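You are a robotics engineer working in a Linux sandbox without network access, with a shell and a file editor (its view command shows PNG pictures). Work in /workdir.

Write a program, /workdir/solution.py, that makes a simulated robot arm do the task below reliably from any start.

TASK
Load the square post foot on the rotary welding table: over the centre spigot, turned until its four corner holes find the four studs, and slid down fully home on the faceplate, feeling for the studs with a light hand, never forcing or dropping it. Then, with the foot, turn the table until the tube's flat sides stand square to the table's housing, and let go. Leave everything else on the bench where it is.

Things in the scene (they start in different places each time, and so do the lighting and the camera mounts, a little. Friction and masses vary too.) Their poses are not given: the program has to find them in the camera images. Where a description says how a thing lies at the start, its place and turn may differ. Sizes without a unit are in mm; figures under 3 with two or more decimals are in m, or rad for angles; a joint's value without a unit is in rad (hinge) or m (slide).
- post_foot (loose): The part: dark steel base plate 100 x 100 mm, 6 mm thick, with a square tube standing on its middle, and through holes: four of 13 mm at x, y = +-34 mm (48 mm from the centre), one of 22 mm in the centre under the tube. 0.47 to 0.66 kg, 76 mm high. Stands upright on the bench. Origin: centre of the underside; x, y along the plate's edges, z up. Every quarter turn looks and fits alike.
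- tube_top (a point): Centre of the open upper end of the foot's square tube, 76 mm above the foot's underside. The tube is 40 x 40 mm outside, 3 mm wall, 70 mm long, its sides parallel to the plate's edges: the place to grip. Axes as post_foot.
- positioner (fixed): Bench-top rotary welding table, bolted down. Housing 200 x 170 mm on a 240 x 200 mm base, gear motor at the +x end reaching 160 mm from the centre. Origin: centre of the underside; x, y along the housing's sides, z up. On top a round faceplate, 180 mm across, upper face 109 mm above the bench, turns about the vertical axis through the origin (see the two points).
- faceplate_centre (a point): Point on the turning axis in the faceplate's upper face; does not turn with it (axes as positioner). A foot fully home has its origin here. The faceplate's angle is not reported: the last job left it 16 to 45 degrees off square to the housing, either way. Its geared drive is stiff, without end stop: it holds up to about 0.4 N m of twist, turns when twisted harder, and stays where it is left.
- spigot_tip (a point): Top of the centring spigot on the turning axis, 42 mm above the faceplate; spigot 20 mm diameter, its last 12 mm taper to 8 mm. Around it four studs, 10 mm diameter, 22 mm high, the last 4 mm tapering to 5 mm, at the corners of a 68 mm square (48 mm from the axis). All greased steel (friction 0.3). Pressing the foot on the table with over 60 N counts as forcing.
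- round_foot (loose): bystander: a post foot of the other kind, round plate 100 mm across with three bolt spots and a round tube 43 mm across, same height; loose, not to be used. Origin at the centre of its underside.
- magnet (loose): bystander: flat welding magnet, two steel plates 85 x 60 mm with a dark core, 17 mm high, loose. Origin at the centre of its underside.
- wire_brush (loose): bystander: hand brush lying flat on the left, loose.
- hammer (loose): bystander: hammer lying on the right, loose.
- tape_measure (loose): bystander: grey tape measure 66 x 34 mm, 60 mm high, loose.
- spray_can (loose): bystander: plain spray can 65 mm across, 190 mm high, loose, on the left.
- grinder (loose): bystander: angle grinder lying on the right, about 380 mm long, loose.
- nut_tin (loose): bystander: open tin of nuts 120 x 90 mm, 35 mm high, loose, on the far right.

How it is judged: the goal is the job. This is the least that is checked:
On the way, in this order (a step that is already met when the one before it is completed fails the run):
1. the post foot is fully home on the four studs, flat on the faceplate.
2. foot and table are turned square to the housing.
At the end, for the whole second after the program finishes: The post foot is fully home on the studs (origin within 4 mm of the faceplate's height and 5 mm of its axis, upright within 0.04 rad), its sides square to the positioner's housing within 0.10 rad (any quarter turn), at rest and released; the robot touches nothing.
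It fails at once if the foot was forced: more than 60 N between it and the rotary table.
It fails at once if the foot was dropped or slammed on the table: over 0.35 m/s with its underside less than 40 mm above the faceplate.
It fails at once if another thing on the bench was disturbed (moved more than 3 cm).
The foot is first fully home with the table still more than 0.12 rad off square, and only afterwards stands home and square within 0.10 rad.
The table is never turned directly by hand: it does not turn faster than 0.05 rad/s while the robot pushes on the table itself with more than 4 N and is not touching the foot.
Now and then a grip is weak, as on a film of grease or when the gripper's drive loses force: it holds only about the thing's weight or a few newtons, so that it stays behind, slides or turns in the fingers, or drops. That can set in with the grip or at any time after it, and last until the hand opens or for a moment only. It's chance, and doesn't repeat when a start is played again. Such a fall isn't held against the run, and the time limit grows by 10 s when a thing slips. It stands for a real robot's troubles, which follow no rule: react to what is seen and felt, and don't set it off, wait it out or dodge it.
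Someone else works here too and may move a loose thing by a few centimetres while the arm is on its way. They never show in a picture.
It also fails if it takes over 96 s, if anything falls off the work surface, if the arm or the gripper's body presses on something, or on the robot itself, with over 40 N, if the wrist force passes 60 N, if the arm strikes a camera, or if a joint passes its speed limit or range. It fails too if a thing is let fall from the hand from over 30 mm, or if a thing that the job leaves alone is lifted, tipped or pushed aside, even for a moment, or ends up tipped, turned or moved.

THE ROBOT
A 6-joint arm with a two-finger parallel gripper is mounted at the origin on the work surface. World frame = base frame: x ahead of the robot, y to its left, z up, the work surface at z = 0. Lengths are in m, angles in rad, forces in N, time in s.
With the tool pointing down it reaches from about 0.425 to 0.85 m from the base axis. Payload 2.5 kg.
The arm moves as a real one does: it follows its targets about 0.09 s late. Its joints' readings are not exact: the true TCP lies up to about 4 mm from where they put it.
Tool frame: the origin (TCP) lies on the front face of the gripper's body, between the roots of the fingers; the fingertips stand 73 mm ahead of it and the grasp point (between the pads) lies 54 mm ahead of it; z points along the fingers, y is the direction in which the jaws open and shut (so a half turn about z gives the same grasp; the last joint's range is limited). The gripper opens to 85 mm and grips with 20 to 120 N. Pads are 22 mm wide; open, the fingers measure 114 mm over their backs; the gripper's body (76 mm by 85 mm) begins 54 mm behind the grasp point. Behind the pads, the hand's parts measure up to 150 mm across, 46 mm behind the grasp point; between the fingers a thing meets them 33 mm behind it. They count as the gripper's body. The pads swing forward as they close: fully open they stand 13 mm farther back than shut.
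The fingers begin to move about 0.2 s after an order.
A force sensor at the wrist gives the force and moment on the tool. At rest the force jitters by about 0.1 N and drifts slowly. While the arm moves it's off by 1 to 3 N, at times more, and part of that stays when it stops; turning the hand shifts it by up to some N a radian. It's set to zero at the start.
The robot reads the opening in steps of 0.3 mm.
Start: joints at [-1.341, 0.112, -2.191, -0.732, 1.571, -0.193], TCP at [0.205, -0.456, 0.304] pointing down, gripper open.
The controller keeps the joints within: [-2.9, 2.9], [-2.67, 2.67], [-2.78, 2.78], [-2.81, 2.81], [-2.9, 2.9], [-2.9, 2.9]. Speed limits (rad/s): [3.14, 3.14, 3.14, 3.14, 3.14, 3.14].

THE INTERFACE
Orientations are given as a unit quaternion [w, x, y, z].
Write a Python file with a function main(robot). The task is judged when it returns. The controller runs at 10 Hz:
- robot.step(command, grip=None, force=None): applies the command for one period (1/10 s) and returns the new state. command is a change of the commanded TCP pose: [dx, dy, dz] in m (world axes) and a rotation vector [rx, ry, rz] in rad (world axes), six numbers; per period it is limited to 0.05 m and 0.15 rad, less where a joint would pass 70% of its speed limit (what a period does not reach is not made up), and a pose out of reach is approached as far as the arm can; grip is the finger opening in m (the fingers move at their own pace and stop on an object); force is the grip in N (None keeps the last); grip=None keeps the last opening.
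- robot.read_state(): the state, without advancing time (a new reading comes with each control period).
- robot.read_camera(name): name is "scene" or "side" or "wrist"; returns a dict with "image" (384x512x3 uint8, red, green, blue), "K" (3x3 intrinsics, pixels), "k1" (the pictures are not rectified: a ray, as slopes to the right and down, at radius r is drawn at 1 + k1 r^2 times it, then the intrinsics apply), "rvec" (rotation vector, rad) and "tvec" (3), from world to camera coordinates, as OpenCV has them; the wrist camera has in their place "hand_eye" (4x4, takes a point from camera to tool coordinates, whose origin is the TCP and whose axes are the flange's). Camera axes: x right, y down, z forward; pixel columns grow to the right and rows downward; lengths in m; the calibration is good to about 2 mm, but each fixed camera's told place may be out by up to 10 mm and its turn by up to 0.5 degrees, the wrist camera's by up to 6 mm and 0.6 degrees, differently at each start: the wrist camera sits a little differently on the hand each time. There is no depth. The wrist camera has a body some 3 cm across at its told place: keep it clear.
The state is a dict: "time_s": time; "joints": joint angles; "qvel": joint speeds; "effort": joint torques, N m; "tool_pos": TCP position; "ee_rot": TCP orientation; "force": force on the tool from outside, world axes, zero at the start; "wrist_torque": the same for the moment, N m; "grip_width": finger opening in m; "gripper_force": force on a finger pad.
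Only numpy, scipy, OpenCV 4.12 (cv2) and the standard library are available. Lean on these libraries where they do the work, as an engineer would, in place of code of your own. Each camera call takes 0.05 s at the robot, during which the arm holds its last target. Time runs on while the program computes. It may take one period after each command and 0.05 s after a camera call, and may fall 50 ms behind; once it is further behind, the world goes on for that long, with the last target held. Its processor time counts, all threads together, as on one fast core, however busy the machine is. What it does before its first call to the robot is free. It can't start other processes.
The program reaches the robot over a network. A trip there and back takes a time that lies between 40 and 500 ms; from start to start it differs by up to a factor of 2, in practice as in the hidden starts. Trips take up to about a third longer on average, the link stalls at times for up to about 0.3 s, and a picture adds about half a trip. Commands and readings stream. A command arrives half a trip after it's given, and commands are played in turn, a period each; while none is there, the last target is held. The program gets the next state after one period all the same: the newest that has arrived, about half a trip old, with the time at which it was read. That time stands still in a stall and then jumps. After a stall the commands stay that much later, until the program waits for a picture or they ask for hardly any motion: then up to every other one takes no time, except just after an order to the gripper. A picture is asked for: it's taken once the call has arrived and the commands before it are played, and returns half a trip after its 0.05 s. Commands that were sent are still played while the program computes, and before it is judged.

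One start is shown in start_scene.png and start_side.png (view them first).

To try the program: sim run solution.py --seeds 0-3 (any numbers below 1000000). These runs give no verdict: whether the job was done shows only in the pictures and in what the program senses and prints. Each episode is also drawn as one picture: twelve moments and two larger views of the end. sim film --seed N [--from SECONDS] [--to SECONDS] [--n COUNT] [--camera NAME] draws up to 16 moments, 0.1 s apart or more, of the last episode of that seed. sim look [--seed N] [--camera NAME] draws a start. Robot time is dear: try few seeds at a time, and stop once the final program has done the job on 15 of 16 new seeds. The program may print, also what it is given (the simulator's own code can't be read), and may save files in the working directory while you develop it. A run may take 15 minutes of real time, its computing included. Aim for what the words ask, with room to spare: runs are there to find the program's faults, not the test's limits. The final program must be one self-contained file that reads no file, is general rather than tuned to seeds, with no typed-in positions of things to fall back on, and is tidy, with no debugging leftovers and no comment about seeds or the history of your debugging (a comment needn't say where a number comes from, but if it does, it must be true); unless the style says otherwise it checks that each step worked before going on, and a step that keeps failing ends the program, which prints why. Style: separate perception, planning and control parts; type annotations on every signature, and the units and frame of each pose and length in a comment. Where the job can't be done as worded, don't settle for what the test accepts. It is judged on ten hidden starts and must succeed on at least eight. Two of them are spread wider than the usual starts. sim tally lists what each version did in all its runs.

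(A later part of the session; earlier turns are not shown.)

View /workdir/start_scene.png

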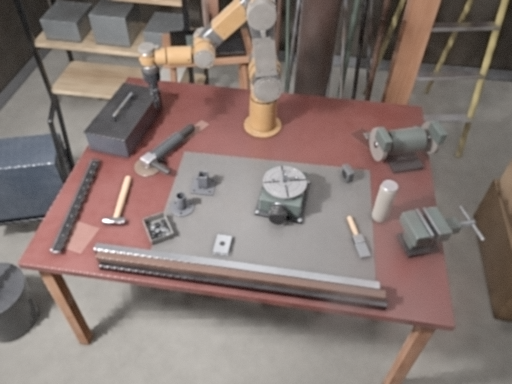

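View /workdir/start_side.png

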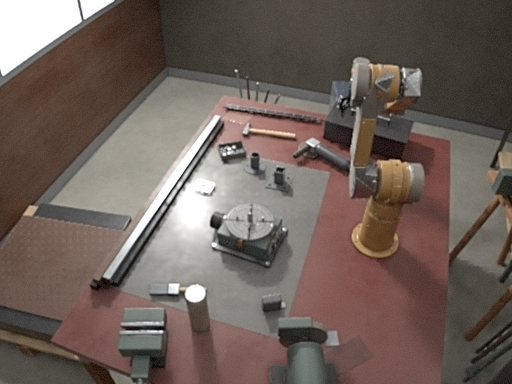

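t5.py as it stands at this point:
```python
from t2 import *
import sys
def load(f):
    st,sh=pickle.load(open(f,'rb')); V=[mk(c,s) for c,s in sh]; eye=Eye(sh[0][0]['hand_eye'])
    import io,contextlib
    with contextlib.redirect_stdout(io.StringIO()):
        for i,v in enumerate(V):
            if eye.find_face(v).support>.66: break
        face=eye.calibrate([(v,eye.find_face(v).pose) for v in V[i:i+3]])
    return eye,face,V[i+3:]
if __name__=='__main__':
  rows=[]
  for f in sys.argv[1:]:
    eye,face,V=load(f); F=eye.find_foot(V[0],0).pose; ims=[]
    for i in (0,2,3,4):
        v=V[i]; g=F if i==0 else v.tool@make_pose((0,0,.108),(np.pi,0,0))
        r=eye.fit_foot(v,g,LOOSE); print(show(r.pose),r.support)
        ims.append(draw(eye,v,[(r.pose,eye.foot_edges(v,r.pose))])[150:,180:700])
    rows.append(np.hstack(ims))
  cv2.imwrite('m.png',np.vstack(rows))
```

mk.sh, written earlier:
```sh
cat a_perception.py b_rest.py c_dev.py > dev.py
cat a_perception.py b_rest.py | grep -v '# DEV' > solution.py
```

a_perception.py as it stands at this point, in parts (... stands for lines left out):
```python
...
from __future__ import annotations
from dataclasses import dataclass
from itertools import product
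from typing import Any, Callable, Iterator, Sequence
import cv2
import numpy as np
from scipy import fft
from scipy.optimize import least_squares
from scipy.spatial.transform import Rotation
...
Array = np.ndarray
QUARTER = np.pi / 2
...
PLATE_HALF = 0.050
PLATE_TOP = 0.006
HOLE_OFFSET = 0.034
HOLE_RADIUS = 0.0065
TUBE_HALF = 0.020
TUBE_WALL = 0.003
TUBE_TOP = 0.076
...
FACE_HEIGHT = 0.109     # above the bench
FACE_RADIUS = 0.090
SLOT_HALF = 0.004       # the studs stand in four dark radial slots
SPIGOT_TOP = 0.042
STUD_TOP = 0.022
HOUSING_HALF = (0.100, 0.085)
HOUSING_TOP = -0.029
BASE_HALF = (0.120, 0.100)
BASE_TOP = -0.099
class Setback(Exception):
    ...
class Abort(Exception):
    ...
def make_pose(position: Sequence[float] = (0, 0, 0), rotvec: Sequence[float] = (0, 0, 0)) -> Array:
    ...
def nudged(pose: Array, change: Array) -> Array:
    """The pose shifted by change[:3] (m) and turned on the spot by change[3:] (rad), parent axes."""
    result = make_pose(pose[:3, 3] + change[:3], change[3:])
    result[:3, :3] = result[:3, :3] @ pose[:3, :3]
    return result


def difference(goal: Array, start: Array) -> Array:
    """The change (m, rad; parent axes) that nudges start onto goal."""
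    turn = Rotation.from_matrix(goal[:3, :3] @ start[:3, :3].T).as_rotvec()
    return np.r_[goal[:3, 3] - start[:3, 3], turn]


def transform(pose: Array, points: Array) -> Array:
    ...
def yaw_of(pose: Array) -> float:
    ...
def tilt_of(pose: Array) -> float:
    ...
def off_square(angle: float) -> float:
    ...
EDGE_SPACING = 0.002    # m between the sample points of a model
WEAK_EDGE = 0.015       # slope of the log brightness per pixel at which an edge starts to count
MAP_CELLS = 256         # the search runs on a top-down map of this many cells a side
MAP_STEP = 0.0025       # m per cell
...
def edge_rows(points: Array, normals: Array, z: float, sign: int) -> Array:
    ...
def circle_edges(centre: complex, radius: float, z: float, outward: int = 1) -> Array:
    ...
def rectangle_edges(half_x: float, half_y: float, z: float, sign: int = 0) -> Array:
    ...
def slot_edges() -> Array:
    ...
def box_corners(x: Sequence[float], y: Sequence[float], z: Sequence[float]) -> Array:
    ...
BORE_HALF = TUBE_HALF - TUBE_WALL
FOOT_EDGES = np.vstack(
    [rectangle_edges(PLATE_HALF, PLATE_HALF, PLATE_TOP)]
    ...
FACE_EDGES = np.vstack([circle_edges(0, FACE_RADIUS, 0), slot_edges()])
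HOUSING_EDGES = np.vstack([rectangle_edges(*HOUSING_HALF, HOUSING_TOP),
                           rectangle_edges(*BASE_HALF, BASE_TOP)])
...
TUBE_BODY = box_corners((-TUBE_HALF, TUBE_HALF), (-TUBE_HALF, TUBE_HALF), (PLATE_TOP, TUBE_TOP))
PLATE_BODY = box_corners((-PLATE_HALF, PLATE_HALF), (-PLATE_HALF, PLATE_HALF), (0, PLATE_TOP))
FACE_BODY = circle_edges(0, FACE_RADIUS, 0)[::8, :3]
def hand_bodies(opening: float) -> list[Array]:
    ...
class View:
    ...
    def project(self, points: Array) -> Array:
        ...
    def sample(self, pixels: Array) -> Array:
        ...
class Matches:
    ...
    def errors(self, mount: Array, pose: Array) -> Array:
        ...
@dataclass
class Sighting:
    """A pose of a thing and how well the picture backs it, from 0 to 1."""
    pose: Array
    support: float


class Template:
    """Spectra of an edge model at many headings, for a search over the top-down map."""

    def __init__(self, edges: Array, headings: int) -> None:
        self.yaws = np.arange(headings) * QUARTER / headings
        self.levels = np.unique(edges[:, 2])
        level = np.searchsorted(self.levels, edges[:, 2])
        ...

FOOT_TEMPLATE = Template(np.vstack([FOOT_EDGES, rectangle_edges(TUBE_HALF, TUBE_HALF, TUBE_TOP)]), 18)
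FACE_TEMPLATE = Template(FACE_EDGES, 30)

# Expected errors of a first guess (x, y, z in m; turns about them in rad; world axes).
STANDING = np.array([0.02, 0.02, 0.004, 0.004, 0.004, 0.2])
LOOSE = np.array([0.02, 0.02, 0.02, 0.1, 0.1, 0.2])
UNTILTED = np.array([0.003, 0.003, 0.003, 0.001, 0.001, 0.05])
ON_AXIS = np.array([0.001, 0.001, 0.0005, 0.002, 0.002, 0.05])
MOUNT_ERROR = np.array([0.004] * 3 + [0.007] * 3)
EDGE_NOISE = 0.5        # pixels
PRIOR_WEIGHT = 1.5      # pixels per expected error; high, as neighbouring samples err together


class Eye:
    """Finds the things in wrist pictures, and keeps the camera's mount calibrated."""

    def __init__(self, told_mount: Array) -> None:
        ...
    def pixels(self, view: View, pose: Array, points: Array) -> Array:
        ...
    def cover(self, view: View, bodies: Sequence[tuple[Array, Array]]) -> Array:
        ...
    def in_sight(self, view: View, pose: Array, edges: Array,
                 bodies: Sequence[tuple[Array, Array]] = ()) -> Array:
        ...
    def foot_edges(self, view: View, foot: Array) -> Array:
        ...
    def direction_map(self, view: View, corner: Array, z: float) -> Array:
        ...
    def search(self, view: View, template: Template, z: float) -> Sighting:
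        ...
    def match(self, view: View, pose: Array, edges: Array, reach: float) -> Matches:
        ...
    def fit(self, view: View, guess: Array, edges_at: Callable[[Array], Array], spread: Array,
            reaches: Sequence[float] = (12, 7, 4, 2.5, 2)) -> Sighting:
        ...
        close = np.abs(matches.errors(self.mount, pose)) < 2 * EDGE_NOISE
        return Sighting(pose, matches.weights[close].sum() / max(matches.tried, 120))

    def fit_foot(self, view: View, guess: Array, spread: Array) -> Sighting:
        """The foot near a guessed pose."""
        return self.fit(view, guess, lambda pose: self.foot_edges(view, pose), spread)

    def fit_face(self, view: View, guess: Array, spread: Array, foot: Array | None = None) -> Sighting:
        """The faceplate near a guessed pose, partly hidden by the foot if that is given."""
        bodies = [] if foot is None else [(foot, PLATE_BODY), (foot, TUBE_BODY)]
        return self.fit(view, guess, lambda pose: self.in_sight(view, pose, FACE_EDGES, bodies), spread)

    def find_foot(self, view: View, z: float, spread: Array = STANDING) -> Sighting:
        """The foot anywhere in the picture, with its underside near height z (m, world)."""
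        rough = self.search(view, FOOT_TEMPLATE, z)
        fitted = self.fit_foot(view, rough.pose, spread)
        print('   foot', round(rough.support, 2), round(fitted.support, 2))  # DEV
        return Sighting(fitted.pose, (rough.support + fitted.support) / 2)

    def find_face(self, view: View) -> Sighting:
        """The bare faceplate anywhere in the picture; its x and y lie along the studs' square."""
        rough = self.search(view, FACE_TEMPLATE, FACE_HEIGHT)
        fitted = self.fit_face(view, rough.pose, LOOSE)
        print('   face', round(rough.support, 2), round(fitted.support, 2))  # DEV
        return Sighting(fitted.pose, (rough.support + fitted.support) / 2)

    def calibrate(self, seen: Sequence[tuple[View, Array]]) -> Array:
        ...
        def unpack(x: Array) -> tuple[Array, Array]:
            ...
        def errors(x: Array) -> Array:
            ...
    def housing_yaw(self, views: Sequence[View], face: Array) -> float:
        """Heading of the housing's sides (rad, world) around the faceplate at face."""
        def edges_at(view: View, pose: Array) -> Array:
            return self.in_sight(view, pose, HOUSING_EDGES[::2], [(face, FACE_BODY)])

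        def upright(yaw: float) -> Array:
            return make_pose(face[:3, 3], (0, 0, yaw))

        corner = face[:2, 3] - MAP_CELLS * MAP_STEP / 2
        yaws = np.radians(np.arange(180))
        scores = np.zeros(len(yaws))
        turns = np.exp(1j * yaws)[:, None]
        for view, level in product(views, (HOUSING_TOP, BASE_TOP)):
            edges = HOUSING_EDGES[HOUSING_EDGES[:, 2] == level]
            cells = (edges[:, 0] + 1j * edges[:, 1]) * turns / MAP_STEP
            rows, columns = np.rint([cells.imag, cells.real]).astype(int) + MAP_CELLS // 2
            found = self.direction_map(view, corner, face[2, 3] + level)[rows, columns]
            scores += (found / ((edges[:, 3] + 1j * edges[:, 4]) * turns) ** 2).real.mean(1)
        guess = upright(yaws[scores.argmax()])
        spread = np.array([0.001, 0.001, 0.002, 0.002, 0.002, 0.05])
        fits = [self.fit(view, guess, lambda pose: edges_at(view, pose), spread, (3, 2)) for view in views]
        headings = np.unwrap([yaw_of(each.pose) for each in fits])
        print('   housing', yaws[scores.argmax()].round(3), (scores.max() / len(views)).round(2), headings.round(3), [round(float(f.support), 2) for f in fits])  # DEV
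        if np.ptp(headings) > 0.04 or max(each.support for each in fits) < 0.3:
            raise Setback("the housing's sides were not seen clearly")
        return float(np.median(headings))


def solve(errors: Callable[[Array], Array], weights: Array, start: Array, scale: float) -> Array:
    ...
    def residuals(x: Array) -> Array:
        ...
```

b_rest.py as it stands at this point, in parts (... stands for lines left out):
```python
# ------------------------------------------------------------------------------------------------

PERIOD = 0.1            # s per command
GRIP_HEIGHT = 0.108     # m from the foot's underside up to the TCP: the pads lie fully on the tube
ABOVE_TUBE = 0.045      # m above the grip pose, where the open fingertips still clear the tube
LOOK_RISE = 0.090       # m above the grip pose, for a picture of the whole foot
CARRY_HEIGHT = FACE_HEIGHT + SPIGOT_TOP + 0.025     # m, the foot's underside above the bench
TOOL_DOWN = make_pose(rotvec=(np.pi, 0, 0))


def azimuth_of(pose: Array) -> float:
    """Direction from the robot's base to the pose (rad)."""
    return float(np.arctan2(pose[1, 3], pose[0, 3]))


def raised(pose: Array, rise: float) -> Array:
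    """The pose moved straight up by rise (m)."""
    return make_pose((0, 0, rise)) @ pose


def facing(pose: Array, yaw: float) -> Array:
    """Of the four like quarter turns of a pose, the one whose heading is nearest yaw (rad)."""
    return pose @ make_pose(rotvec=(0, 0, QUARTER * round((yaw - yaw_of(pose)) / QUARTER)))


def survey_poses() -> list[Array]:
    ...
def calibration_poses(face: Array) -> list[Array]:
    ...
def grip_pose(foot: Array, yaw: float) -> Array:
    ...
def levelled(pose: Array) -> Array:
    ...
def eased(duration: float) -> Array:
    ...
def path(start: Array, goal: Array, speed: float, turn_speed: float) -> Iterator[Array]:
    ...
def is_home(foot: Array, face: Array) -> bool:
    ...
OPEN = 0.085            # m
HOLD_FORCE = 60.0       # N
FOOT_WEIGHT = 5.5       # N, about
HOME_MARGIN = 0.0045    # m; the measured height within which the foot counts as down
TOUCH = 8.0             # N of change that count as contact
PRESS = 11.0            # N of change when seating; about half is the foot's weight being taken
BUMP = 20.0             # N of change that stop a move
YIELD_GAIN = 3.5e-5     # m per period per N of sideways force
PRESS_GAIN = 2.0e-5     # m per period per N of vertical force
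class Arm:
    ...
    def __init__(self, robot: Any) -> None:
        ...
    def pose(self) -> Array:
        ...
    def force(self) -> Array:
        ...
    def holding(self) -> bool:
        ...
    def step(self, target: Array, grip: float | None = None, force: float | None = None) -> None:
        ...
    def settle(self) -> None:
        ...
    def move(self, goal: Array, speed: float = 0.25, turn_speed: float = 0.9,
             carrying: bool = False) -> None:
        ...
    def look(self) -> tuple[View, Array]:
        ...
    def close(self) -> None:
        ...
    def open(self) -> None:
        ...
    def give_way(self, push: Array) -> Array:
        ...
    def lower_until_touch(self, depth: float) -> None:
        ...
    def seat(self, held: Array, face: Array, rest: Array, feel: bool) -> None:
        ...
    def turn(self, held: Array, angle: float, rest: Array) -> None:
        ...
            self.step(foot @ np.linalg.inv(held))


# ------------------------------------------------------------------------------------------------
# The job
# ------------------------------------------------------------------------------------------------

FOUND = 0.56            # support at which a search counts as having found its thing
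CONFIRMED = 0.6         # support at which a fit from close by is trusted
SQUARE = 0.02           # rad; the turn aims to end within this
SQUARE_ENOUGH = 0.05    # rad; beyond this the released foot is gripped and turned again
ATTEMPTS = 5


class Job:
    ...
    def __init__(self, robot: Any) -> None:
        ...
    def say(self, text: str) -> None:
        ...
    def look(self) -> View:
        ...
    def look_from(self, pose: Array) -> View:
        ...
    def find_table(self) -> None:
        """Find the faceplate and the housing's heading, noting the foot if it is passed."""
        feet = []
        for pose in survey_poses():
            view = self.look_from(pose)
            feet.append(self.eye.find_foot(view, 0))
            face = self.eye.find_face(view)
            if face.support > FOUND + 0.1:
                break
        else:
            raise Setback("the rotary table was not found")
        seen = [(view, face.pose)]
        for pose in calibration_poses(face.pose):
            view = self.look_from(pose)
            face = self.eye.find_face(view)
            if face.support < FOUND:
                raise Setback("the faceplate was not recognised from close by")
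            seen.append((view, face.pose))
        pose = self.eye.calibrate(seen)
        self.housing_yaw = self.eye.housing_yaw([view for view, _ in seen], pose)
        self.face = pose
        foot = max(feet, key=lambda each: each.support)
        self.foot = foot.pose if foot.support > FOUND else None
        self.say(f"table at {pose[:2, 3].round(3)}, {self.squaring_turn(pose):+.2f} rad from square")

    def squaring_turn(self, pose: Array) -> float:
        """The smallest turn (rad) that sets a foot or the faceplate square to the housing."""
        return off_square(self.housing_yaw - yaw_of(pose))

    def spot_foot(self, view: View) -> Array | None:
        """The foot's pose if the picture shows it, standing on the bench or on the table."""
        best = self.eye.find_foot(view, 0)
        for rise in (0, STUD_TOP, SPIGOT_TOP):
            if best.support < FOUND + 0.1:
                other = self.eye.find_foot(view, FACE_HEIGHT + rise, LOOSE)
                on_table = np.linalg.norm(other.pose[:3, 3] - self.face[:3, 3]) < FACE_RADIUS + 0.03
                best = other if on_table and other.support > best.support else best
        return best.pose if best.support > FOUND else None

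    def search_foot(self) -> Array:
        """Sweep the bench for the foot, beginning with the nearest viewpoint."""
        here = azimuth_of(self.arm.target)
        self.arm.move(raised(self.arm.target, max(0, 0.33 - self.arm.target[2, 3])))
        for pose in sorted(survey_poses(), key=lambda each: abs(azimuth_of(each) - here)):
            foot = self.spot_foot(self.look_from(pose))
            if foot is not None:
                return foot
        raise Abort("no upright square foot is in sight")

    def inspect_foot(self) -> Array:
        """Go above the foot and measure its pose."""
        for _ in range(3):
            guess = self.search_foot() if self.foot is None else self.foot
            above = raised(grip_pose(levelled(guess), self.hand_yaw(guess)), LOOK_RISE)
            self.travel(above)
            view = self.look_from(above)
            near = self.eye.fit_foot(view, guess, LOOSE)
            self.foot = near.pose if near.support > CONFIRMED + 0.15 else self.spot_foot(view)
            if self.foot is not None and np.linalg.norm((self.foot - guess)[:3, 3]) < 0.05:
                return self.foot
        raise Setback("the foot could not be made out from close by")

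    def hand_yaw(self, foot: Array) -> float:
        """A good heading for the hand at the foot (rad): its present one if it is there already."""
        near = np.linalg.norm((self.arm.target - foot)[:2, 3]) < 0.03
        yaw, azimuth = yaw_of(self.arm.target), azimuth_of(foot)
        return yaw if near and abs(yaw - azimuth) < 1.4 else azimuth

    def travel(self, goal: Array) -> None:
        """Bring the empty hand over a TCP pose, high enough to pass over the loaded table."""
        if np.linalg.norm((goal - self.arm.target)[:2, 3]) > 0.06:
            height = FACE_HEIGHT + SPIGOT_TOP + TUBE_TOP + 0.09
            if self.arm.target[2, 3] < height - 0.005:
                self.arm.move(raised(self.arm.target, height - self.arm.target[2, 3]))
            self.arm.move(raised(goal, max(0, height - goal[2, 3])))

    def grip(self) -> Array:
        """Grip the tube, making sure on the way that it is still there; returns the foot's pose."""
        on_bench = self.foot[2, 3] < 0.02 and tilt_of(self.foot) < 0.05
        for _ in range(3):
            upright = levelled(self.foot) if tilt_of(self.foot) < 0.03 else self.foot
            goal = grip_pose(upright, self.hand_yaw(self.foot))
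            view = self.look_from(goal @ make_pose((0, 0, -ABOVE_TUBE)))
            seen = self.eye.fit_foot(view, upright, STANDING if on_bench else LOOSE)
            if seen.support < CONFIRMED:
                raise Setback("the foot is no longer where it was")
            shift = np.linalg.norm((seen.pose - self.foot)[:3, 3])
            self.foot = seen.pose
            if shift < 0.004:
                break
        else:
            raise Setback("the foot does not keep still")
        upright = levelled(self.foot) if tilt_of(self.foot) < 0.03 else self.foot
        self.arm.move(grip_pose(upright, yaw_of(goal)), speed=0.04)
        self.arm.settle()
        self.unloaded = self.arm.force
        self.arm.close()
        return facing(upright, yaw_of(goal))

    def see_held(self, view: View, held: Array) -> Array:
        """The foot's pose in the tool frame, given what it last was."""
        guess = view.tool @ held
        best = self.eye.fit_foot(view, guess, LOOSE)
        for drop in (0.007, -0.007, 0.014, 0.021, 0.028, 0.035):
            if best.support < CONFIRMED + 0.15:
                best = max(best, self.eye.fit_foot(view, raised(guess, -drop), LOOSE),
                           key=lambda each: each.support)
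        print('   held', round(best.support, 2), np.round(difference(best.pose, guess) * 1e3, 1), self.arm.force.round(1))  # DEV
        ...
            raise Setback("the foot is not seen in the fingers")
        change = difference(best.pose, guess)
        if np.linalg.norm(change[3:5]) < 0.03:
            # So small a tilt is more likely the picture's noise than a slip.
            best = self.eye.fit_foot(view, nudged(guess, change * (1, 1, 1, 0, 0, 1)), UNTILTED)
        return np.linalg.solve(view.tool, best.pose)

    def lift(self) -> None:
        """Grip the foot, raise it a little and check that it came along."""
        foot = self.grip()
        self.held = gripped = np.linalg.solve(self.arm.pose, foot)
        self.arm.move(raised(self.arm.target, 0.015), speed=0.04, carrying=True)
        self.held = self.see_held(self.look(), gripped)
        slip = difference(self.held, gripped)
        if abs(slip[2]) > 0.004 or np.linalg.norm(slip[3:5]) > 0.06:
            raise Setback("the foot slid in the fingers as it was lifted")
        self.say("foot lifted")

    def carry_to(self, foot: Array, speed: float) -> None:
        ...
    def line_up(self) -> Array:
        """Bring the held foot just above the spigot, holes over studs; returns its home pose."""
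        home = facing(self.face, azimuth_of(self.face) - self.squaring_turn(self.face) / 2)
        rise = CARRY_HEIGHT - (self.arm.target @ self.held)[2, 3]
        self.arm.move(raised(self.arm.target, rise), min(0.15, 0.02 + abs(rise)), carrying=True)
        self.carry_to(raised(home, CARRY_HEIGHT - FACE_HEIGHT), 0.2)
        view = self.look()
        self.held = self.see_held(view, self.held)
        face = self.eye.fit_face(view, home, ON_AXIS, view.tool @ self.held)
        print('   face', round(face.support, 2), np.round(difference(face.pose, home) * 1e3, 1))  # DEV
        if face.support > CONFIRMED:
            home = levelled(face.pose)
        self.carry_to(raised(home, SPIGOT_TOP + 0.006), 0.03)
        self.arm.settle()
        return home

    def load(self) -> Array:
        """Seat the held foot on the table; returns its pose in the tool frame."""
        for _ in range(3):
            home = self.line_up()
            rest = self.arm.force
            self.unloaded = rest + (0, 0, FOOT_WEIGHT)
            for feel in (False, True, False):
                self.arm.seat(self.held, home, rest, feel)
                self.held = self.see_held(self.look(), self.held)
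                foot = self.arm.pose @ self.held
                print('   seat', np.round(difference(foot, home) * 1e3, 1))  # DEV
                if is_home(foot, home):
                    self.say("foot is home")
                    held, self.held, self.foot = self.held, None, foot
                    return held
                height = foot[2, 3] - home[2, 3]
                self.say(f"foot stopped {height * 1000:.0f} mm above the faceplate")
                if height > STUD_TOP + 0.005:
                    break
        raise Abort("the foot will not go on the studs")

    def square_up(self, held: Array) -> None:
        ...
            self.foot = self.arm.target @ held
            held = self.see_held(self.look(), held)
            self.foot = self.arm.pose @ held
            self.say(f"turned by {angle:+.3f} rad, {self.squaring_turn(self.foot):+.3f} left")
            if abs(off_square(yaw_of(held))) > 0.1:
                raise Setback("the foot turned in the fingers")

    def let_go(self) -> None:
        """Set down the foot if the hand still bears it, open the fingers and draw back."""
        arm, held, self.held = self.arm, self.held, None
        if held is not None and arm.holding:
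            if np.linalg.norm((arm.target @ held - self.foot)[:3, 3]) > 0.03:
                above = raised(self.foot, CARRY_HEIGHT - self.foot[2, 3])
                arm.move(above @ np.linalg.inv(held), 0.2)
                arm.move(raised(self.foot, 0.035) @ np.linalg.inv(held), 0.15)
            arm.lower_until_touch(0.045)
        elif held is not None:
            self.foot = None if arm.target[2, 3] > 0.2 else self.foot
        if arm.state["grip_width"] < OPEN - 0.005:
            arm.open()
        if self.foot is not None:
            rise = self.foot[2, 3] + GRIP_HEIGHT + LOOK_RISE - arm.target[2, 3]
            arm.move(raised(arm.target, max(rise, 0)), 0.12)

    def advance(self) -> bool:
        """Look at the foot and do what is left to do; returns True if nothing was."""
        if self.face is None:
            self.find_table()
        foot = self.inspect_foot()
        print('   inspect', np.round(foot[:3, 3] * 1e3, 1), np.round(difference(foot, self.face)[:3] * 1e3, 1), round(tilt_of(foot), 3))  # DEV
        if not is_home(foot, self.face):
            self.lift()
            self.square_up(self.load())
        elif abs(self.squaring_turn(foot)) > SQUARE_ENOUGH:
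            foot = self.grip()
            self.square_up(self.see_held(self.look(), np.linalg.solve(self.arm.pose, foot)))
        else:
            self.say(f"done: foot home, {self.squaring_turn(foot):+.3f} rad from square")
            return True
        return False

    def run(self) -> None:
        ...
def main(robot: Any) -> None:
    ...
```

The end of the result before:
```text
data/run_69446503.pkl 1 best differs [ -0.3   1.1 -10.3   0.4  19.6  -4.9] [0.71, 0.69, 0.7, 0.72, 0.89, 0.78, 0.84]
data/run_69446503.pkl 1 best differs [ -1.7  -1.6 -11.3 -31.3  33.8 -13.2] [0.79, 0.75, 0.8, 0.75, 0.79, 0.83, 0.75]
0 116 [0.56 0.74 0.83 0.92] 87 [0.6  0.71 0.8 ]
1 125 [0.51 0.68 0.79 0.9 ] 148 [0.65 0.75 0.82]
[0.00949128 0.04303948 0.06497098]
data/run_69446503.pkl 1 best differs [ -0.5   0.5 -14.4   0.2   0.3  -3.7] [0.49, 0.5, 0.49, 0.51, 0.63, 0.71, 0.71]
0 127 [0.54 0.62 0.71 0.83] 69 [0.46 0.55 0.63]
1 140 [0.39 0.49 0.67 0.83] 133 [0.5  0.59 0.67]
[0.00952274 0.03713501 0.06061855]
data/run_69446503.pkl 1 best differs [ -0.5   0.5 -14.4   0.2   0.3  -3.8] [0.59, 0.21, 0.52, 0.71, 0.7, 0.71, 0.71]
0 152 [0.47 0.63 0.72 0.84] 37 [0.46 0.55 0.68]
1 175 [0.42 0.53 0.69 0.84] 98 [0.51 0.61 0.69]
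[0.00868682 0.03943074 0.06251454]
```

```bash
cd /workdir; python3 - <<'E'
s=open('a_perception.py').read()
s=s.replace('''    def fit_face(self''','''    def track_foot(self, view: View, guess: Array, rises: Sequence[float]) -> Sighting:
        """The foot near a guessed pose, tried at several rises (m) above it.

        One picture shows tilt poorly, so the guessed tilt is kept unless another fits clearly better.
        """
        kept = best_of([self.fit_foot(view, raised(guess, rise), SAME_TILT) for rise in rises])
        starts = [kept.pose]
        if kept.support < CLEAR:
            starts += [nudged(kept.pose, np.r_[0, 0, 0, tip.real, tip.imag, 0])
                       for tip in 0.12 * 1j ** np.arange(4)]
        free = best_of([self.fit_foot(view, start, LOOSE) for start in starts])
        tipped = np.linalg.norm(difference(free.pose, guess)[3:5]) > 0.04
        print('   track', round(kept.support, 2), round(free.support, 2), np.round(difference(kept.pose, guess) * 1e3, 1), np.round(difference(free.pose, guess) * 1e3, 1))  # DEV
        return free if tipped and free.support > kept.support + 0.12 else kept

    def fit_face(self''')
s=s.replace('''class Template:''','''def best_of(sightings: Sequence[Sighting]) -> Sighting:
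    """The sighting with the most support."""
    return max(sightings, key=lambda each: each.support)


class Template:''')
s=s.replace("UNTILTED = np.array([0.003, 0.003, 0.003, 0.001, 0.001, 0.05])","SAME_TILT = np.array([0.02, 0.02, 0.02, 0.002, 0.002, 0.2])")
s=s.replace("EDGE_NOISE = 0.5 ","CLEAR = 0.6             # support above which no other pose is likely to fit better\nEDGE_NOISE = 0.5 ")
s=s.replace('''def difference(goal''','''def raised(pose: Array, rise: float) -> Array:
    """The pose moved straight up by rise (m)."""
    return make_pose((0, 0, rise)) @ pose


def difference(goal''')
open('a_perception.py','w').write(s)
s=open('b_rest.py').read()
s=s.replace('''def raised(pose: Array, rise: float) -> Array:
    """The pose moved straight up by rise (m)."""
    return make_pose((0, 0, rise)) @ pose


''','')
open('b_rest.py','w').write(s)
E
cat > t6.py <<'E'
from t5 import *
np.set_printoptions(suppress=True,linewidth=200)
for f in sorted(glob.glob('data/run*')):
    eye,face,V=load(f); print(f)
    for v in V:
        t=time.process_time()
        if v.opening>.06:
            z=0 if np.linalg.norm((v.tool-face)[:2,3])>.1 else .109
            print('open',end='');r=eye.find_foot(v,z)
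        else:
            g=v.tool@make_pose((0,0,.108),(np.pi,0,0)); r=eye.track_foot(v,g,(0,.007,-.008,-.016,-.024,-.032))
print(time.process_time()-t)
for f in sorted(glob.glob('data/run*'))+sorted(glob.glob('data/sv*')):
    d=pickle.load(open(f,'rb'))[1]; eye=Eye(d[0][0]['hand_eye'])
    import io,contextlib
    with contextlib.redirect_stdout(io.StringIO()): o=[(round(float(eye.find_foot(mk(c,s),0).support),2),round(float(eye.find_face(mk(c,s)).support),2)) for c,s in d[:4]]
    print(o)
E
OMP_NUM_THREADS=1 python3 t6.py
```

```text
data/run_253771.pkl
open   foot 0.58 0.66
   track 0.72 0.68 [ 0.8 -0.2  0.5  0.9  0.6  5.3] [ 0.8 -0.2  1.2  9.8  3.2  3.2]
   track 0.73 0.78 [1.  1.4 1.4 1.1 0.1 6. ] [ 0.9  1.4  0.6  8.8 -2.6  5. ]
   track 0.68 0.7 [0.6 0.6 0.4 0.  0.1 5.4] [ 0.6  0.6  0.5 -0.   0.9  5.6]
   track 0.64 0.66 [0.8 0.2 0.6 1.2 0.3 9.7] [0.8 0.3 0.9 5.9 3.7 8.1]
open   foot 0.56 0.69
data/run_65264926.pkl
open   foot 0.63 0.73
open   foot 0.61 0.74
   track 0.69 0.73 [ 0.6 -0.1 -0.1 -0.4  0.  -0.1] [ 0.6 -0.2 -0.3 -5.1 -7.3  1.7]
   track 0.71 0.76 [ 0.6  0.5  0.1  0.3 -0.5 -2.2] [  0.7   0.5  -0.6   2.4 -12.4  -2.6]
   track 0.71 0.71 [-0.3  0.4 -0.8  0.3 -0.3 -1.5] [-0.3  0.6 -1.1  2.5 -2.2 -1.8]
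   track 0.67 0.78 [ 0.3  0.8 -0.6  0.6 -0.7 -0.4] [  0.3   0.9  -1.3   6.2 -11.3  -1.1]
open   foot 0.57 0.71
data/run_67345574.pkl
open   foot 0.63 0.75
open   foot 0.6 0.72
   track 0.68 0.69 [ 1.2  0.4  0.9 -1.  -0.4 -5.4] [ 1.3  0.4  0.6 -4.7 -4.3 -4.5]
   track 0.72 0.73 [ 0.5  0.9 -0.  -0.5 -0.7 -1. ] [ 0.6  0.8 -0.4 -2.8 -7.8  0.2]
   track 0.7 0.71 [ 0.5  0.7  0.4 -0.5 -0.4 -5.1] [ 0.5  0.6  0.1 -4.4 -3.  -1.7]
   track 0.67 0.67 [-0.6  0.8 -0.6 -0.4 -0.  -3.2] [-0.6  0.6 -1.3 -2.6 -4.2 -2. ]
open   foot 0.49 0.65
data/run_68257501.pkl
open   foot 0.67 0.67
open   foot 0.61 0.69
   track 0.63 0.66 [ 0.1  0.5  0.1  0.5 -0.4 -3.4] [-0.2  0.8 -0.1  8.2 39.1 -2. ]
   track 0.62 0.74 [-0.3  0.8 -3.6  0.9  0.4 -3.5] [-0.3  1.  -1.6 -1.  30.3 -5. ]
   track 0.66 0.79 [-0.8  0.7 -4.1  1.   0.3  0.6] [-0.8  1.1 -1.6  0.6 35.1 -4.7]
   track 0.65 0.71 [ 0.7  0.9 -2.8  0.5  0.2  1.5] [ 0.7  1.  -1.3 13.5 20.7 -1.8]
open   foot 0.59 0.65
data/run_69159721.pkl
open   foot 0.58 0.69
   track 0.65 0.71 [ 0.8 -1.3  0.1  0.2 -0.4  3. ] [ 0.8 -1.3 -0.2  3.2 -5.9  4.4]
   track 0.75 0.83 [ 1.3  0.4 -0.4 -0.1 -1.1 -1.2] [ 1.3  0.3 -1.1 15.8 -3.6 -1.8]
   track 0.74 0.78 [ 0.4  0.2 -1.1 -0.5  0.7  1.1] [ 0.4  0.1 -1.  13.5 10.6 -1.3]
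   track 0.76 0.76 [ 0.5 -0.4 -1.4 -0.1 -0.8  4.9] [ 0.5 -0.2 -1.4 13.8 -1.3  2.9]
open   foot 0.55 0.74
data/run_69446503.pkl
open   foot 0.57 0.73
open   foot 0.53 0.77
   track 0.71 0.71 [ -0.5   0.5 -14.4   0.1   0.1  -3.7] [ -0.5   0.5 -14.4   0.2   0.3  -3.7]
open   foot 0.63 0.77
open   foot 0.58 0.7
   track 0.66 0.72 [-0.4  0.7 -0.2  1.1  0.2 -5.7] [ -0.3   0.8  -0.4   7.4  -1.  -10.3]
   track 0.68 0.74 [ 0.6  0.5 -0.3  0.3 -0.5 -3.1] [  0.7   0.5  -1.1  -4.2 -14.6  -4. ]
   track 0.7 0.67 [ 0.1  0.5 -0.4 -0.8 -0.3 -4.2] [ 0.1  0.4 -0.9 -5.1 -5.  -2.3]
   track 0.65 0.64 [-0.8  0.2 -1.3  0.1 -0.3 -5.6] [-0.8  0.2 -1.6  0.3 -4.1 -5.1]
open   foot 0.51 0.72
data/run_71671031.pkl
open   foot 0.61 0.68
open   foot 0.57 0.6
   track 0.64 0.7 [ 1.  -0.3  1.1 -1.   0.3 -1.7] [ 1.1 -0.4  0.9 -8.2 -0.5 -0.1]
   track 0.72 0.81 [ 0.2  1.   0.7  0.4 -0.9 -2.6] [ 0.2  1.1 -0.   7.7 -9.9 -3.6]
   track 0.75 0.76 [-1.   0.6 -0.3  1.1  1.1  1.5] [-1.1  0.7 -0.3  4.4  5.   0.3]
   track 0.72 0.73 [-0.5  0.3  1.3 -0.9 -0.6 -0.6] [-0.5  0.3  1.7 -5.6 -2.   0.4]
open   foot 0.53 0.72
data/run_72352311.pkl
open   foot 0.71 0.78
open   foot 0.64 0.71
   track 0.65 0.67 [-0.4  1.6 -1.1  0.3  0.2  3.5] [-0.7  1.6 -0.9 21.4 46.  -1.2]
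   track 0.53 0.62 [-0.3  2.  -2.2  0.2  0.2 -9.2] [ -0.6   2.2  -2.   40.6  35.1 -10.9]
   track 0.52 0.56 [ 0.3  1.2 -1.1  0.1  0.1 -4.4] [ 0.1  0.9 -1.9 78.   4.4 -6.6]
   track 0.5 0.55 [ 0.4  1.1 -1.2 -0.1  0.2 -1.4] [-0.4  0.9 -1.8 81.2  8.2 -5. ]
   track 0.52 0.57 [ 0.3  1.1 -1.2 -0.   0.1 -0.6] [-0.3  1.  -2.1 81.1  6.6 -4.2]
   track 0.53 0.63 [ 0.4  0.6 -0.3  0.5 -0.2 -8.5] [ 0.1  0.9 -1.5 18.1 28.1 -6.2]
open   foot 0.55 0.64
data/run_72428265.pkl
open   foot 0.7 0.74
open   foot 0.58 0.82
   track 0.7 0.72 [-0.3  0.6  0.1 -0.1 -0.6 -2.9] [-0.2  0.6 -0.2 -1.1 -3.7 -2.3]
   track 0.71 0.81 [-0.3  0.8 -0.2  0.4 -0.7 -1. ] [ -0.4   1.   -1.2  10.6 -12.4  -2.8]
   track 0.7 0.72 [-1.5  0.7 -1.3  0.7 -0.1 -0.1] [-1.5  0.7 -1.6  7.9  0.7 -1.1]
   track 0.69 0.7 [-0.9 -0.1  0.4 -0.  -0.4 -3.4] [-0.9 -0.1  0.4 -0.2 -1.7 -3.1]
open   foot 0.58 0.69
0.10099236100000297
[(0.68, 0.3), (0.7, 0.65), (0.37, 0.91), (0.29, 0.92)]
[(0.66, 0.28), (0.34, 0.83), (0.33, 0.9), (0.26, 0.89)]
[(0.72, 0.26), (0.38, 0.29), (0.32, 0.89), (0.3, 0.91)]
[(0.68, 0.3), (0.6, 0.3), (0.37, 0.93), (0.3, 0.91)]
[(0.72, 0.33), (0.74, 0.66), (0.31, 0.89), (0.33, 0.89)]
[(0.7, 0.29), (0.62, 0.84), (0.27, 0.92), (0.31, 0.91)]
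[(0.71, 0.31), (0.64, 0.75), (0.32, 0.91), (0.28, 0.89)]
[(0.75, 0.3), (0.76, 0.31), (0.23, 0.93), (0.33, 0.92)]
[(0.72, 0.28), (0.74, 0.87), (0.32, 0.87), (0.3, 0.87)]
[(0.69, 0.31), (0.71, 0.26), (0.7, 0.24), (0.36, 0.89)]
[(0.64, 0.25), (0.68, 0.23), (0.7, 0.76), (0.32, 0.91)]
[(0.74, 0.27), (0.74, 0.29), (0.73, 0.63), (0.34, 0.87)]
```

```bash
cd /workdir; python3 - <<'E'
def between(a,b,new):
    global s
    i=s.index(a);j=s.index(b,i);s=s[:i]+new+s[j:]
s=open('a_perception.py').read()
s=s.replace("[3:5]) > 0.04\n","[3:5]) > 0.045\n").replace("kept.support + 0.12","kept.support + 0.04")
between("    def find_foot(","    def find_face(",'''    def find_foot(self, view: View) -> Sighting:
        """The foot anywhere in the picture, standing on the bench."""
        rough = self.search(view, FOOT_TEMPLATE, 0)
        fitted = self.fit_foot(view, rough.pose, STANDING)
        print('   foot', round(rough.support, 2), round(fitted.support, 2))  # DEV
        return Sighting(fitted.pose, (rough.support + fitted.support) / 2)

    def find_foot_on_table(self, view: View, face: Array) -> Sighting:
        """The foot at any height on the spigot and studs of the faceplate at face."""
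        rough = best_of([self.search(view, FOOT_TEMPLATE, face[2, 3] + rise)
                         for rise in (0, STUD_TOP / 2, STUD_TOP, SPIGOT_TOP)])
        if np.linalg.norm((rough.pose - face)[:2, 3]) > FACE_RADIUS:
            return Sighting(rough.pose, 0)
        fitted = self.track_foot(view, rough.pose, (0, 0.007, -0.007))
        print('   on table', round(rough.support, 2), round(fitted.support, 2))  # DEV
        return Sighting(fitted.pose, (rough.support + fitted.support) / 2)

    def track_face(self, view: View, face: Array, foot: Array) -> Sighting:
        """The faceplate behind the held foot, at a known place but perhaps turned since."""
        best = self.fit_face(view, face, ON_AXIS, foot)
        if best.support < 0.75:
            best = best_of([self.fit_face(view, face @ make_pose(rotvec=(0, 0, turn)), ON_AXIS, foot)
                            for turn in np.linspace(-0.75, 0.75, 13)])
        return best

''')
s=s.replace("0.002, 0.002, 0.05])\nMOUNT","0.002, 0.002, 0.1])\nMOUNT")
open('a_perception.py','w').write(s)

s=open('b_rest.py').read()
s=s.replace("FOUND = 0.56 ","FOUND = 0.48 ").replace("CONFIRMED = 0.6  ","CONFIRMED = 0.45 ")
s=s.replace("feet.append(self.eye.find_foot(view, 0))","feet.append(self.eye.find_foot(view))").replace("face.support > FOUND + 0.1","face.support > CLEAR")
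s=s.replace("foot = max(feet, key=lambda each: each.support)","foot = best_of(feet)")
between("    def spot_foot(","    def search_foot(",'''    def spot_foot(self, view: View) -> Array | None:
        """The foot's pose if the picture shows it, standing on the bench or on the table."""
        best = self.eye.find_foot(view)
        if best.support < CLEAR:
            others = [self.eye.find_foot_on_table(view, self.face)]
            if self.foot is not None:
                others.append(self.eye.track_foot(view, self.foot, (0,)))
            best = best_of([best, *others])
        return best.pose if best.support > FOUND else None

''')
between("    def inspect_foot(","    def travel(",'''    def inspect_foot(self) -> Array:
        """Go above the foot and measure its pose."""
        for _ in range(3):
            guess = self.foot = self.search_foot() if self.foot is None else self.foot
            above = raised(grip_pose(levelled(guess), self.hand_yaw(guess)), LOOK_RISE)
            self.travel(above)
            self.foot = self.spot_foot(self.look_from(above))
            if self.foot is not None and np.linalg.norm((self.foot - guess)[:3, 3]) < 0.05:
                return self.foot
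        raise Setback("the foot could not be made out from close by")

    def hand_yaw(self, foot: Array) -> float:
        """A good heading for the hand at the foot (rad, world)."""
        yaw, azimuth = yaw_of(self.arm.target), azimuth_of(foot)
        to_table = (self.face - foot)[:3, 3]
        if to_table[2] > FACE_HEIGHT / 2 and np.hypot(*to_table[:2]) < 0.22:
            # On the bench beside the table: the hand's narrow side must face it.
            bearing = np.arctan2(to_table[1], to_table[0])
            return azimuth + (bearing - azimuth + QUARTER) % np.pi - QUARTER
        there = np.linalg.norm((self.arm.target - foot)[:2, 3]) < 0.03
        return yaw if there and abs(yaw - azimuth) < 1.4 else azimuth

''')
between("    def grip(self","    def lift(self",'''    def grip(self) -> Array:
        """Grip the tube, making sure on the way that it is still there; returns the foot's pose."""
        for _ in range(3):
            before = self.foot
            ready = grip_pose(before, self.hand_yaw(before)) @ make_pose((0, 0, -ABOVE_TUBE))
            self.foot = self.spot_foot(self.look_from(ready))
            if self.foot is None:
                raise Setback("the foot is no longer where it was")
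            if np.linalg.norm((self.foot - before)[:3, 3]) < 0.004:
                break
        else:
            raise Setback("the foot does not keep still")
        foot = facing(levelled(self.foot) if tilt_of(self.foot) < 0.03 else self.foot, yaw_of(ready))
        self.arm.move(grip_pose(foot, yaw_of(foot)), speed=0.04)
        self.arm.settle()
        self.unloaded = self.arm.force
        self.arm.close()
        return foot

    def see_held(self, view: View, held: Array) -> Array:
        """The foot's pose in the tool frame, given what it last was."""
        seen = self.eye.track_foot(view, view.tool @ held, (0, 0.007, -0.008, -0.016, -0.024, -0.032))
        if seen.support < CONFIRMED or not self.arm.holding:
            raise Setback("the foot is not seen in the fingers")
        return np.linalg.solve(view.tool, seen.pose)

''')
between("        face = self.eye.fit_face(view, home, ON","        self.carry_to(raised(home, SPIGOT_TOP",'''        face = self.eye.track_face(view, home, view.tool @ self.held)
        print('   face*', round(face.support, 2), np.round(difference(face.pose, home) * 1e3, 1))  # DEV
        if face.support > CLEAR:
            home = self.face = levelled(face.pose)
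''')
s=s.replace('raise Abort("the foot will not go','raise Setback("the foot will not go')
between("    def let_go(","    def advance(",'''    def set_down(self, held: Array) -> None:
        """Put the foot (pose held, tool frame) back where it stood, unless it is on the spigot."""
        arm = self.arm
        foot = arm.target @ held
        offset = (foot - self.face)[:3, 3]
        if np.hypot(*offset[:2]) < 0.01 and offset[2] < STUD_TOP + 0.005:
            self.foot = raised(foot, -offset[2])
        elif np.linalg.norm((foot - self.foot)[:3, 3]) > 0.04:
            arm.move(raised(arm.target, CARRY_HEIGHT - foot[2, 3]), 0.1, carrying=True)
            for height in (CARRY_HEIGHT, self.foot[2, 3] + 0.04):
                above = raised(self.foot, height - self.foot[2, 3])
                arm.move(above @ np.linalg.inv(held), 0.15, carrying=True)
        arm.lower_until_touch((arm.target @ held - self.foot)[2, 3] + 0.002)

    def let_go(self) -> None:
        """Set down the foot if the hand still bears it, open the fingers and draw back."""
        arm, held, self.held = self.arm, self.held, None
        if held is not None and arm.holding:
            try:
                self.set_down(held)
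            except Setback as setback:
                if arm.holding:
                    raise Abort(f"the foot cannot be set down: {setback}") from setback
        if arm.state["grip_width"] < OPEN - 0.005:
            arm.open()
        if held is not None and np.linalg.norm((arm.target @ held - self.foot)[:2, 3]) > 0.03:
            self.foot = None
        if self.foot is not None:
            rise = self.foot[2, 3] + GRIP_HEIGHT + LOOK_RISE - arm.target[2, 3]
            arm.move(raised(arm.target, max(rise, 0)), 0.12)

''')
s=s.replace("self.arm.move(raised(self.arm.target, max(0, 0.33 - self.arm.target[2, 3])))","self.rise_clear()")
between("    def travel(","    def grip(",'''    def rise_clear(self) -> None:
        """Raise the empty hand until it can pass over the loaded table."""
        if self.arm.target[2, 3] < TRAVEL_HEIGHT - 0.005:
            self.arm.move(raised(self.arm.target, TRAVEL_HEIGHT - self.arm.target[2, 3]), 0.2)

    def travel(self, goal: Array) -> None:
        """Bring the empty hand over a TCP pose, clear of everything on the bench."""
        if np.linalg.norm((goal - self.arm.target)[:2, 3]) > 0.06:
            self.rise_clear()
            self.arm.move(raised(goal, max(0, TRAVEL_HEIGHT - goal[2, 3])))

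''')
s=s.replace("TOOL_DOWN =","TRAVEL_HEIGHT = FACE_HEIGHT + SPIGOT_TOP + TUBE_TOP + 0.09      # m, the empty hand's TCP\nTOOL_DOWN =",1)
open('b_rest.py','w').write(s)
E
sh mk.sh
# fault injection (development only)
cat dev.py > inj1.py; cat >> inj1.py <<'E'
_lu=Job.line_up
def lu(self):
    h=_lu(self)
    if not hasattr(self,'x'):
        self.x=1; self.arm.move(nudged(self.arm.target,np.array([.003,-.002,0,0,0,.14])),.03); self.arm.settle()
    return h
Job.line_up=lu
E
cat dev.py > inj2.py; cat >> inj2.py <<'E'
_st=Arm.step
def st(self,t,grip=None,force=None):
    if not hasattr(self,'x') and self.holding and t[2,3]>.27 and t[1,3]>-.1:
        self.x=0
    if hasattr(self,'x'):
        self.x+=1
        if self.x==1: grip=.046
        if self.x==4: grip=0.
    _st(self,t,grip,force)
Arm.step=st
E
sim run inj1.py --seeds 10 | grep -v '^       foot'; sim run inj2.py --seeds 11-12| grep -v '^       foot'
```

```text
seed 10: ran (43.68 s, 2.37 s of it while the program computed)
  peaks (forces smoothed over 0.04 s; joint_speed as a share of its limit): {'wrist_N': 19.72, 'joint_speed': 0.53}
  printed:
       face 0.3 0.31
       face 0.81 0.86
       face 0.86 0.96
       face 0.84 0.94
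       calib [ 2.7  2.5 -6.7 -7.8  5.1  4.8] [-0.1 -3.  -1.7] 0.22
       housing 2.915 0.66 [2.913 2.901 2.913] [0.52, 0.59, 0.6]
      9.5 s  table at [0.533 0.127], +0.78 rad from square
       inspect [ 377.7 -227.1    1. ] [-155.7 -353.6 -108. ] 0.003
       track 0.54 0.67 [ 0.7 -0.6  1.3 -0.9  0.5  0.5] [  0.7  -0.7   0.2 -18.2  -3.9   2.1]
     17.0 s  foot lifted
       track 0.72 0.74 [-0.  -0.3 -0.   0.1 -0.5  3.2] [-0.1 -0.  -0.9  8.8 -9.8  0.4]
       face* 0.93 [-0.2 -0.2  0.2  0.4 -0.1  0.6]
       track 0.66 0.69 [-1.1 -0.3 -1.2  1.1  0.4 -1.3] [-1.2 -0.1 -1.2  8.6  3.3 -6.4]
       seat [  0.6  -0.9  22.1   0.8  -2.6 139.9]
     26.9 s  foot stopped 22 mm above the faceplate
       track 0.72 0.78 [-0.   0.2  0.2  1.1  0.3  3.1] [-0.1  0.3 -0.1  8.7  2.2  0.9]
       seat [ 7.000e-01  2.000e-01  6.000e-01  1.600e+00 -4.400e+00  2.438e+02]
     36.8 s  foot is home
       track 0.7 0.66 [ 0.5  0.2  1.2 -0.1 -0.4 -3.7] [  0.3   1.    0.3  13.1  -0.5 -17.7]
     39.6 s  turned by +0.539 rad, +0.004 left
       track 0.66 0.65 [-0.9 -5.8 -9.4  0.  -0.  20.9] [-0.9 -5.7 -8.9 10.5 -2.4 20.4]
       on table 0.57 0.66
       track 0.65 0.66 [ 0.1  0.8 -0.3  0.   0.  -7.5] [ 0.1  1.   0.2 10.4 -2.1 -8.2]
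       inspect [533.4 126.6 110.7] [0.2 0.2 1.6] 0.0
     41.8 s  done: foot home, +0.012 rad from square
    data/run_73164378.pkl
seed 10 drawn, picture: /workdir/pics/film_18_10.png
1 run
seed 11: ran (51.23 s, 2.92 s of it while the program computed)
  peaks (forces smoothed over 0.04 s; joint_speed as a share of its limit): {'wrist_N': 9.78, 'joint_speed': 0.6}
  printed:
       face 0.32 0.24
       face 0.85 0.86
       face 0.82 0.96
       face 0.84 0.95
       calib [ 4.8 -2.2 -5.5  3.1  3.5  4.4] [-0.1 -5.3 -0.3] 0.21
       housing 2.81 0.76 [2.81  2.814 2.81 ] [0.6, 0.65, 0.71]
     10.1 s  table at [0.578 0.168], -0.43 rad from square
       inspect [ 527.9 -123.5    2.2] [ -50.3 -291.4 -106.7] 0.003
       track 0.72 0.72 [ 0.1  0.7 -0.5  0.   0.5 -1.3] [ 0.   0.7 -0.3 -0.3  2.9 -1.7]
     17.6 s  foot lifted
     19.9 s  setback: the foot slipped out of the fingers
       inspect [541.  -42.8   1. ] [ -37.2 -210.7 -108. ] 0.001
       track 0.64 0.73 [-0.5 -0.2  0.5  0.5 -0.6  2.1] [-0.5 -0.1  0.5  7.2 -8.8  3.5]
     30.4 s  foot lifted
       track 0.63 0.76 [ 0.8  0.6  0.   0.6 -0.3 -3.2] [  0.8   0.5  -1.4   2.9 -22.5  -2.9]
       face* 0.95 [-0.   0.3  0.   0.  -0.2  3.2]
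       track 0.8 0.81 [-1.6 -0.2 -1.4  0.7  0.4 -0.7] [-1.6 -0.1 -1.3  2.2  2.1 -1.3]
       seat [-0.4  0.3 -0.1  2.2 -5.2 -0.3]
     43.5 s  foot is home
       track 0.64 0.7 [ 1.1 -0.5  1.2 -0.6 -0.4 -1.6] [ 1.2 -0.5  0.7 -5.  -9.7 -0.4]
     46.7 s  turned by -0.436 rad, -0.001 left
       track 0.63 0.63 [-0.7 -0.   0.5 -0.9  0.3 24.3] [-0.7 -0.2  0.7 -7.8  2.7 25. ]
       on table 0.58 0.63
       track 0.58 0.64 [-0.3 -0.1 -1.5 -0.5  0.1  6.2] [-0.3 -0.2 -0.9 -9.8  7.7  5.8]
       inspect [578.6 168.3 109.5] [0.5 0.1 0.5] 0.001
     49.2 s  done: foot home, -0.006 rad from square
    data/run_70886047.pkl
seed 12: ran (50.19 s, 2.51 s of it while the program computed)
  peaks (forces smoothed over 0.04 s; joint_speed as a share of its limit): {'wrist_N': 12.48, 'joint_speed': 0.45}
  printed:
       face 0.3 0.21
       face 0.68 0.83
       face 0.89 0.95
       face 0.88 0.95
       calib [ -1.1  -1.9   0.5 -10.5   0.1   4.5] [-0.  -3.3  2.4] 0.19
       housing 0.192 0.84 [0.188 0.198 0.198] [0.6, 0.51, 0.56]
      9.8 s  table at [0.63  0.205], +0.62 rad from square
       inspect [ 555.8 -167.     1.4] [ -74.4 -371.7 -107.5] 0.0
       track 0.65 0.66 [ 0.1  0.7 -0.5  0.7  1.1 -1.2] [ 0.1  0.6  0.9  0.8 11.5 -3.5]
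     17.1 s  foot lifted
     19.7 s  setback: the foot slipped out of the fingers
       inspect [606.  -18.4   2. ] [ -24.2 -223.1 -107. ] 0.001
       track 0.68 0.74 [ 0.4  0.9 -1.   0.1  1.3  0.5] [ 0.4  1.   0.5  3.1 13.  -2.5]
     29.7 s  foot lifted
       track 0.78 0.77 [ 0.8 -0.3  0.7 -0.2 -0.8 -2.2] [ 0.8 -0.3  0.5 -1.3 -4.9 -2.1]
       face* 0.94 [ 0.3 -0.1  0.  -0.3  0.2  2.6]
       track 0.64 0.65 [-1.   0.3 -1.  -0.3  0.9 -1.6] [-1.   0.2 -0.4  0.3  9.3 -1.3]
       seat [ 0.3  0.5 -0.3  0.1 -3.9 -1.8]
     42.5 s  foot is home
       track 0.63 0.64 [0.1 0.2 0.4 0.1 1.  0.7] [ 0.1  0.1  1.4 -0.1  9.1  1.6]
     45.9 s  turned by +0.615 rad, +0.000 left
       track 0.72 0.71 [ -5.5  -0.1 -10.6  -0.4  -0.   17. ] [ -5.5  -0.2 -10.5  -3.    0.3  17.4]
       on table 0.55 0.72
       track 0.72 0.72 [ 0.5  0.1  0.2 -0.4  0.  -6.7] [ 0.5  0.   0.4 -3.   0.3 -6.4]
       inspect [630.3 205.4 109.4] [-0.2  0.8  0.4] 0.0
     48.4 s  done: foot home, +0.007 rad from square
    data/run_71986735.pkl
seed 11 drawn, picture: /workdir/pics/film_20_11.png
seed 12 drawn, picture: /workdir/pics/film_20_12.png
2 run
```

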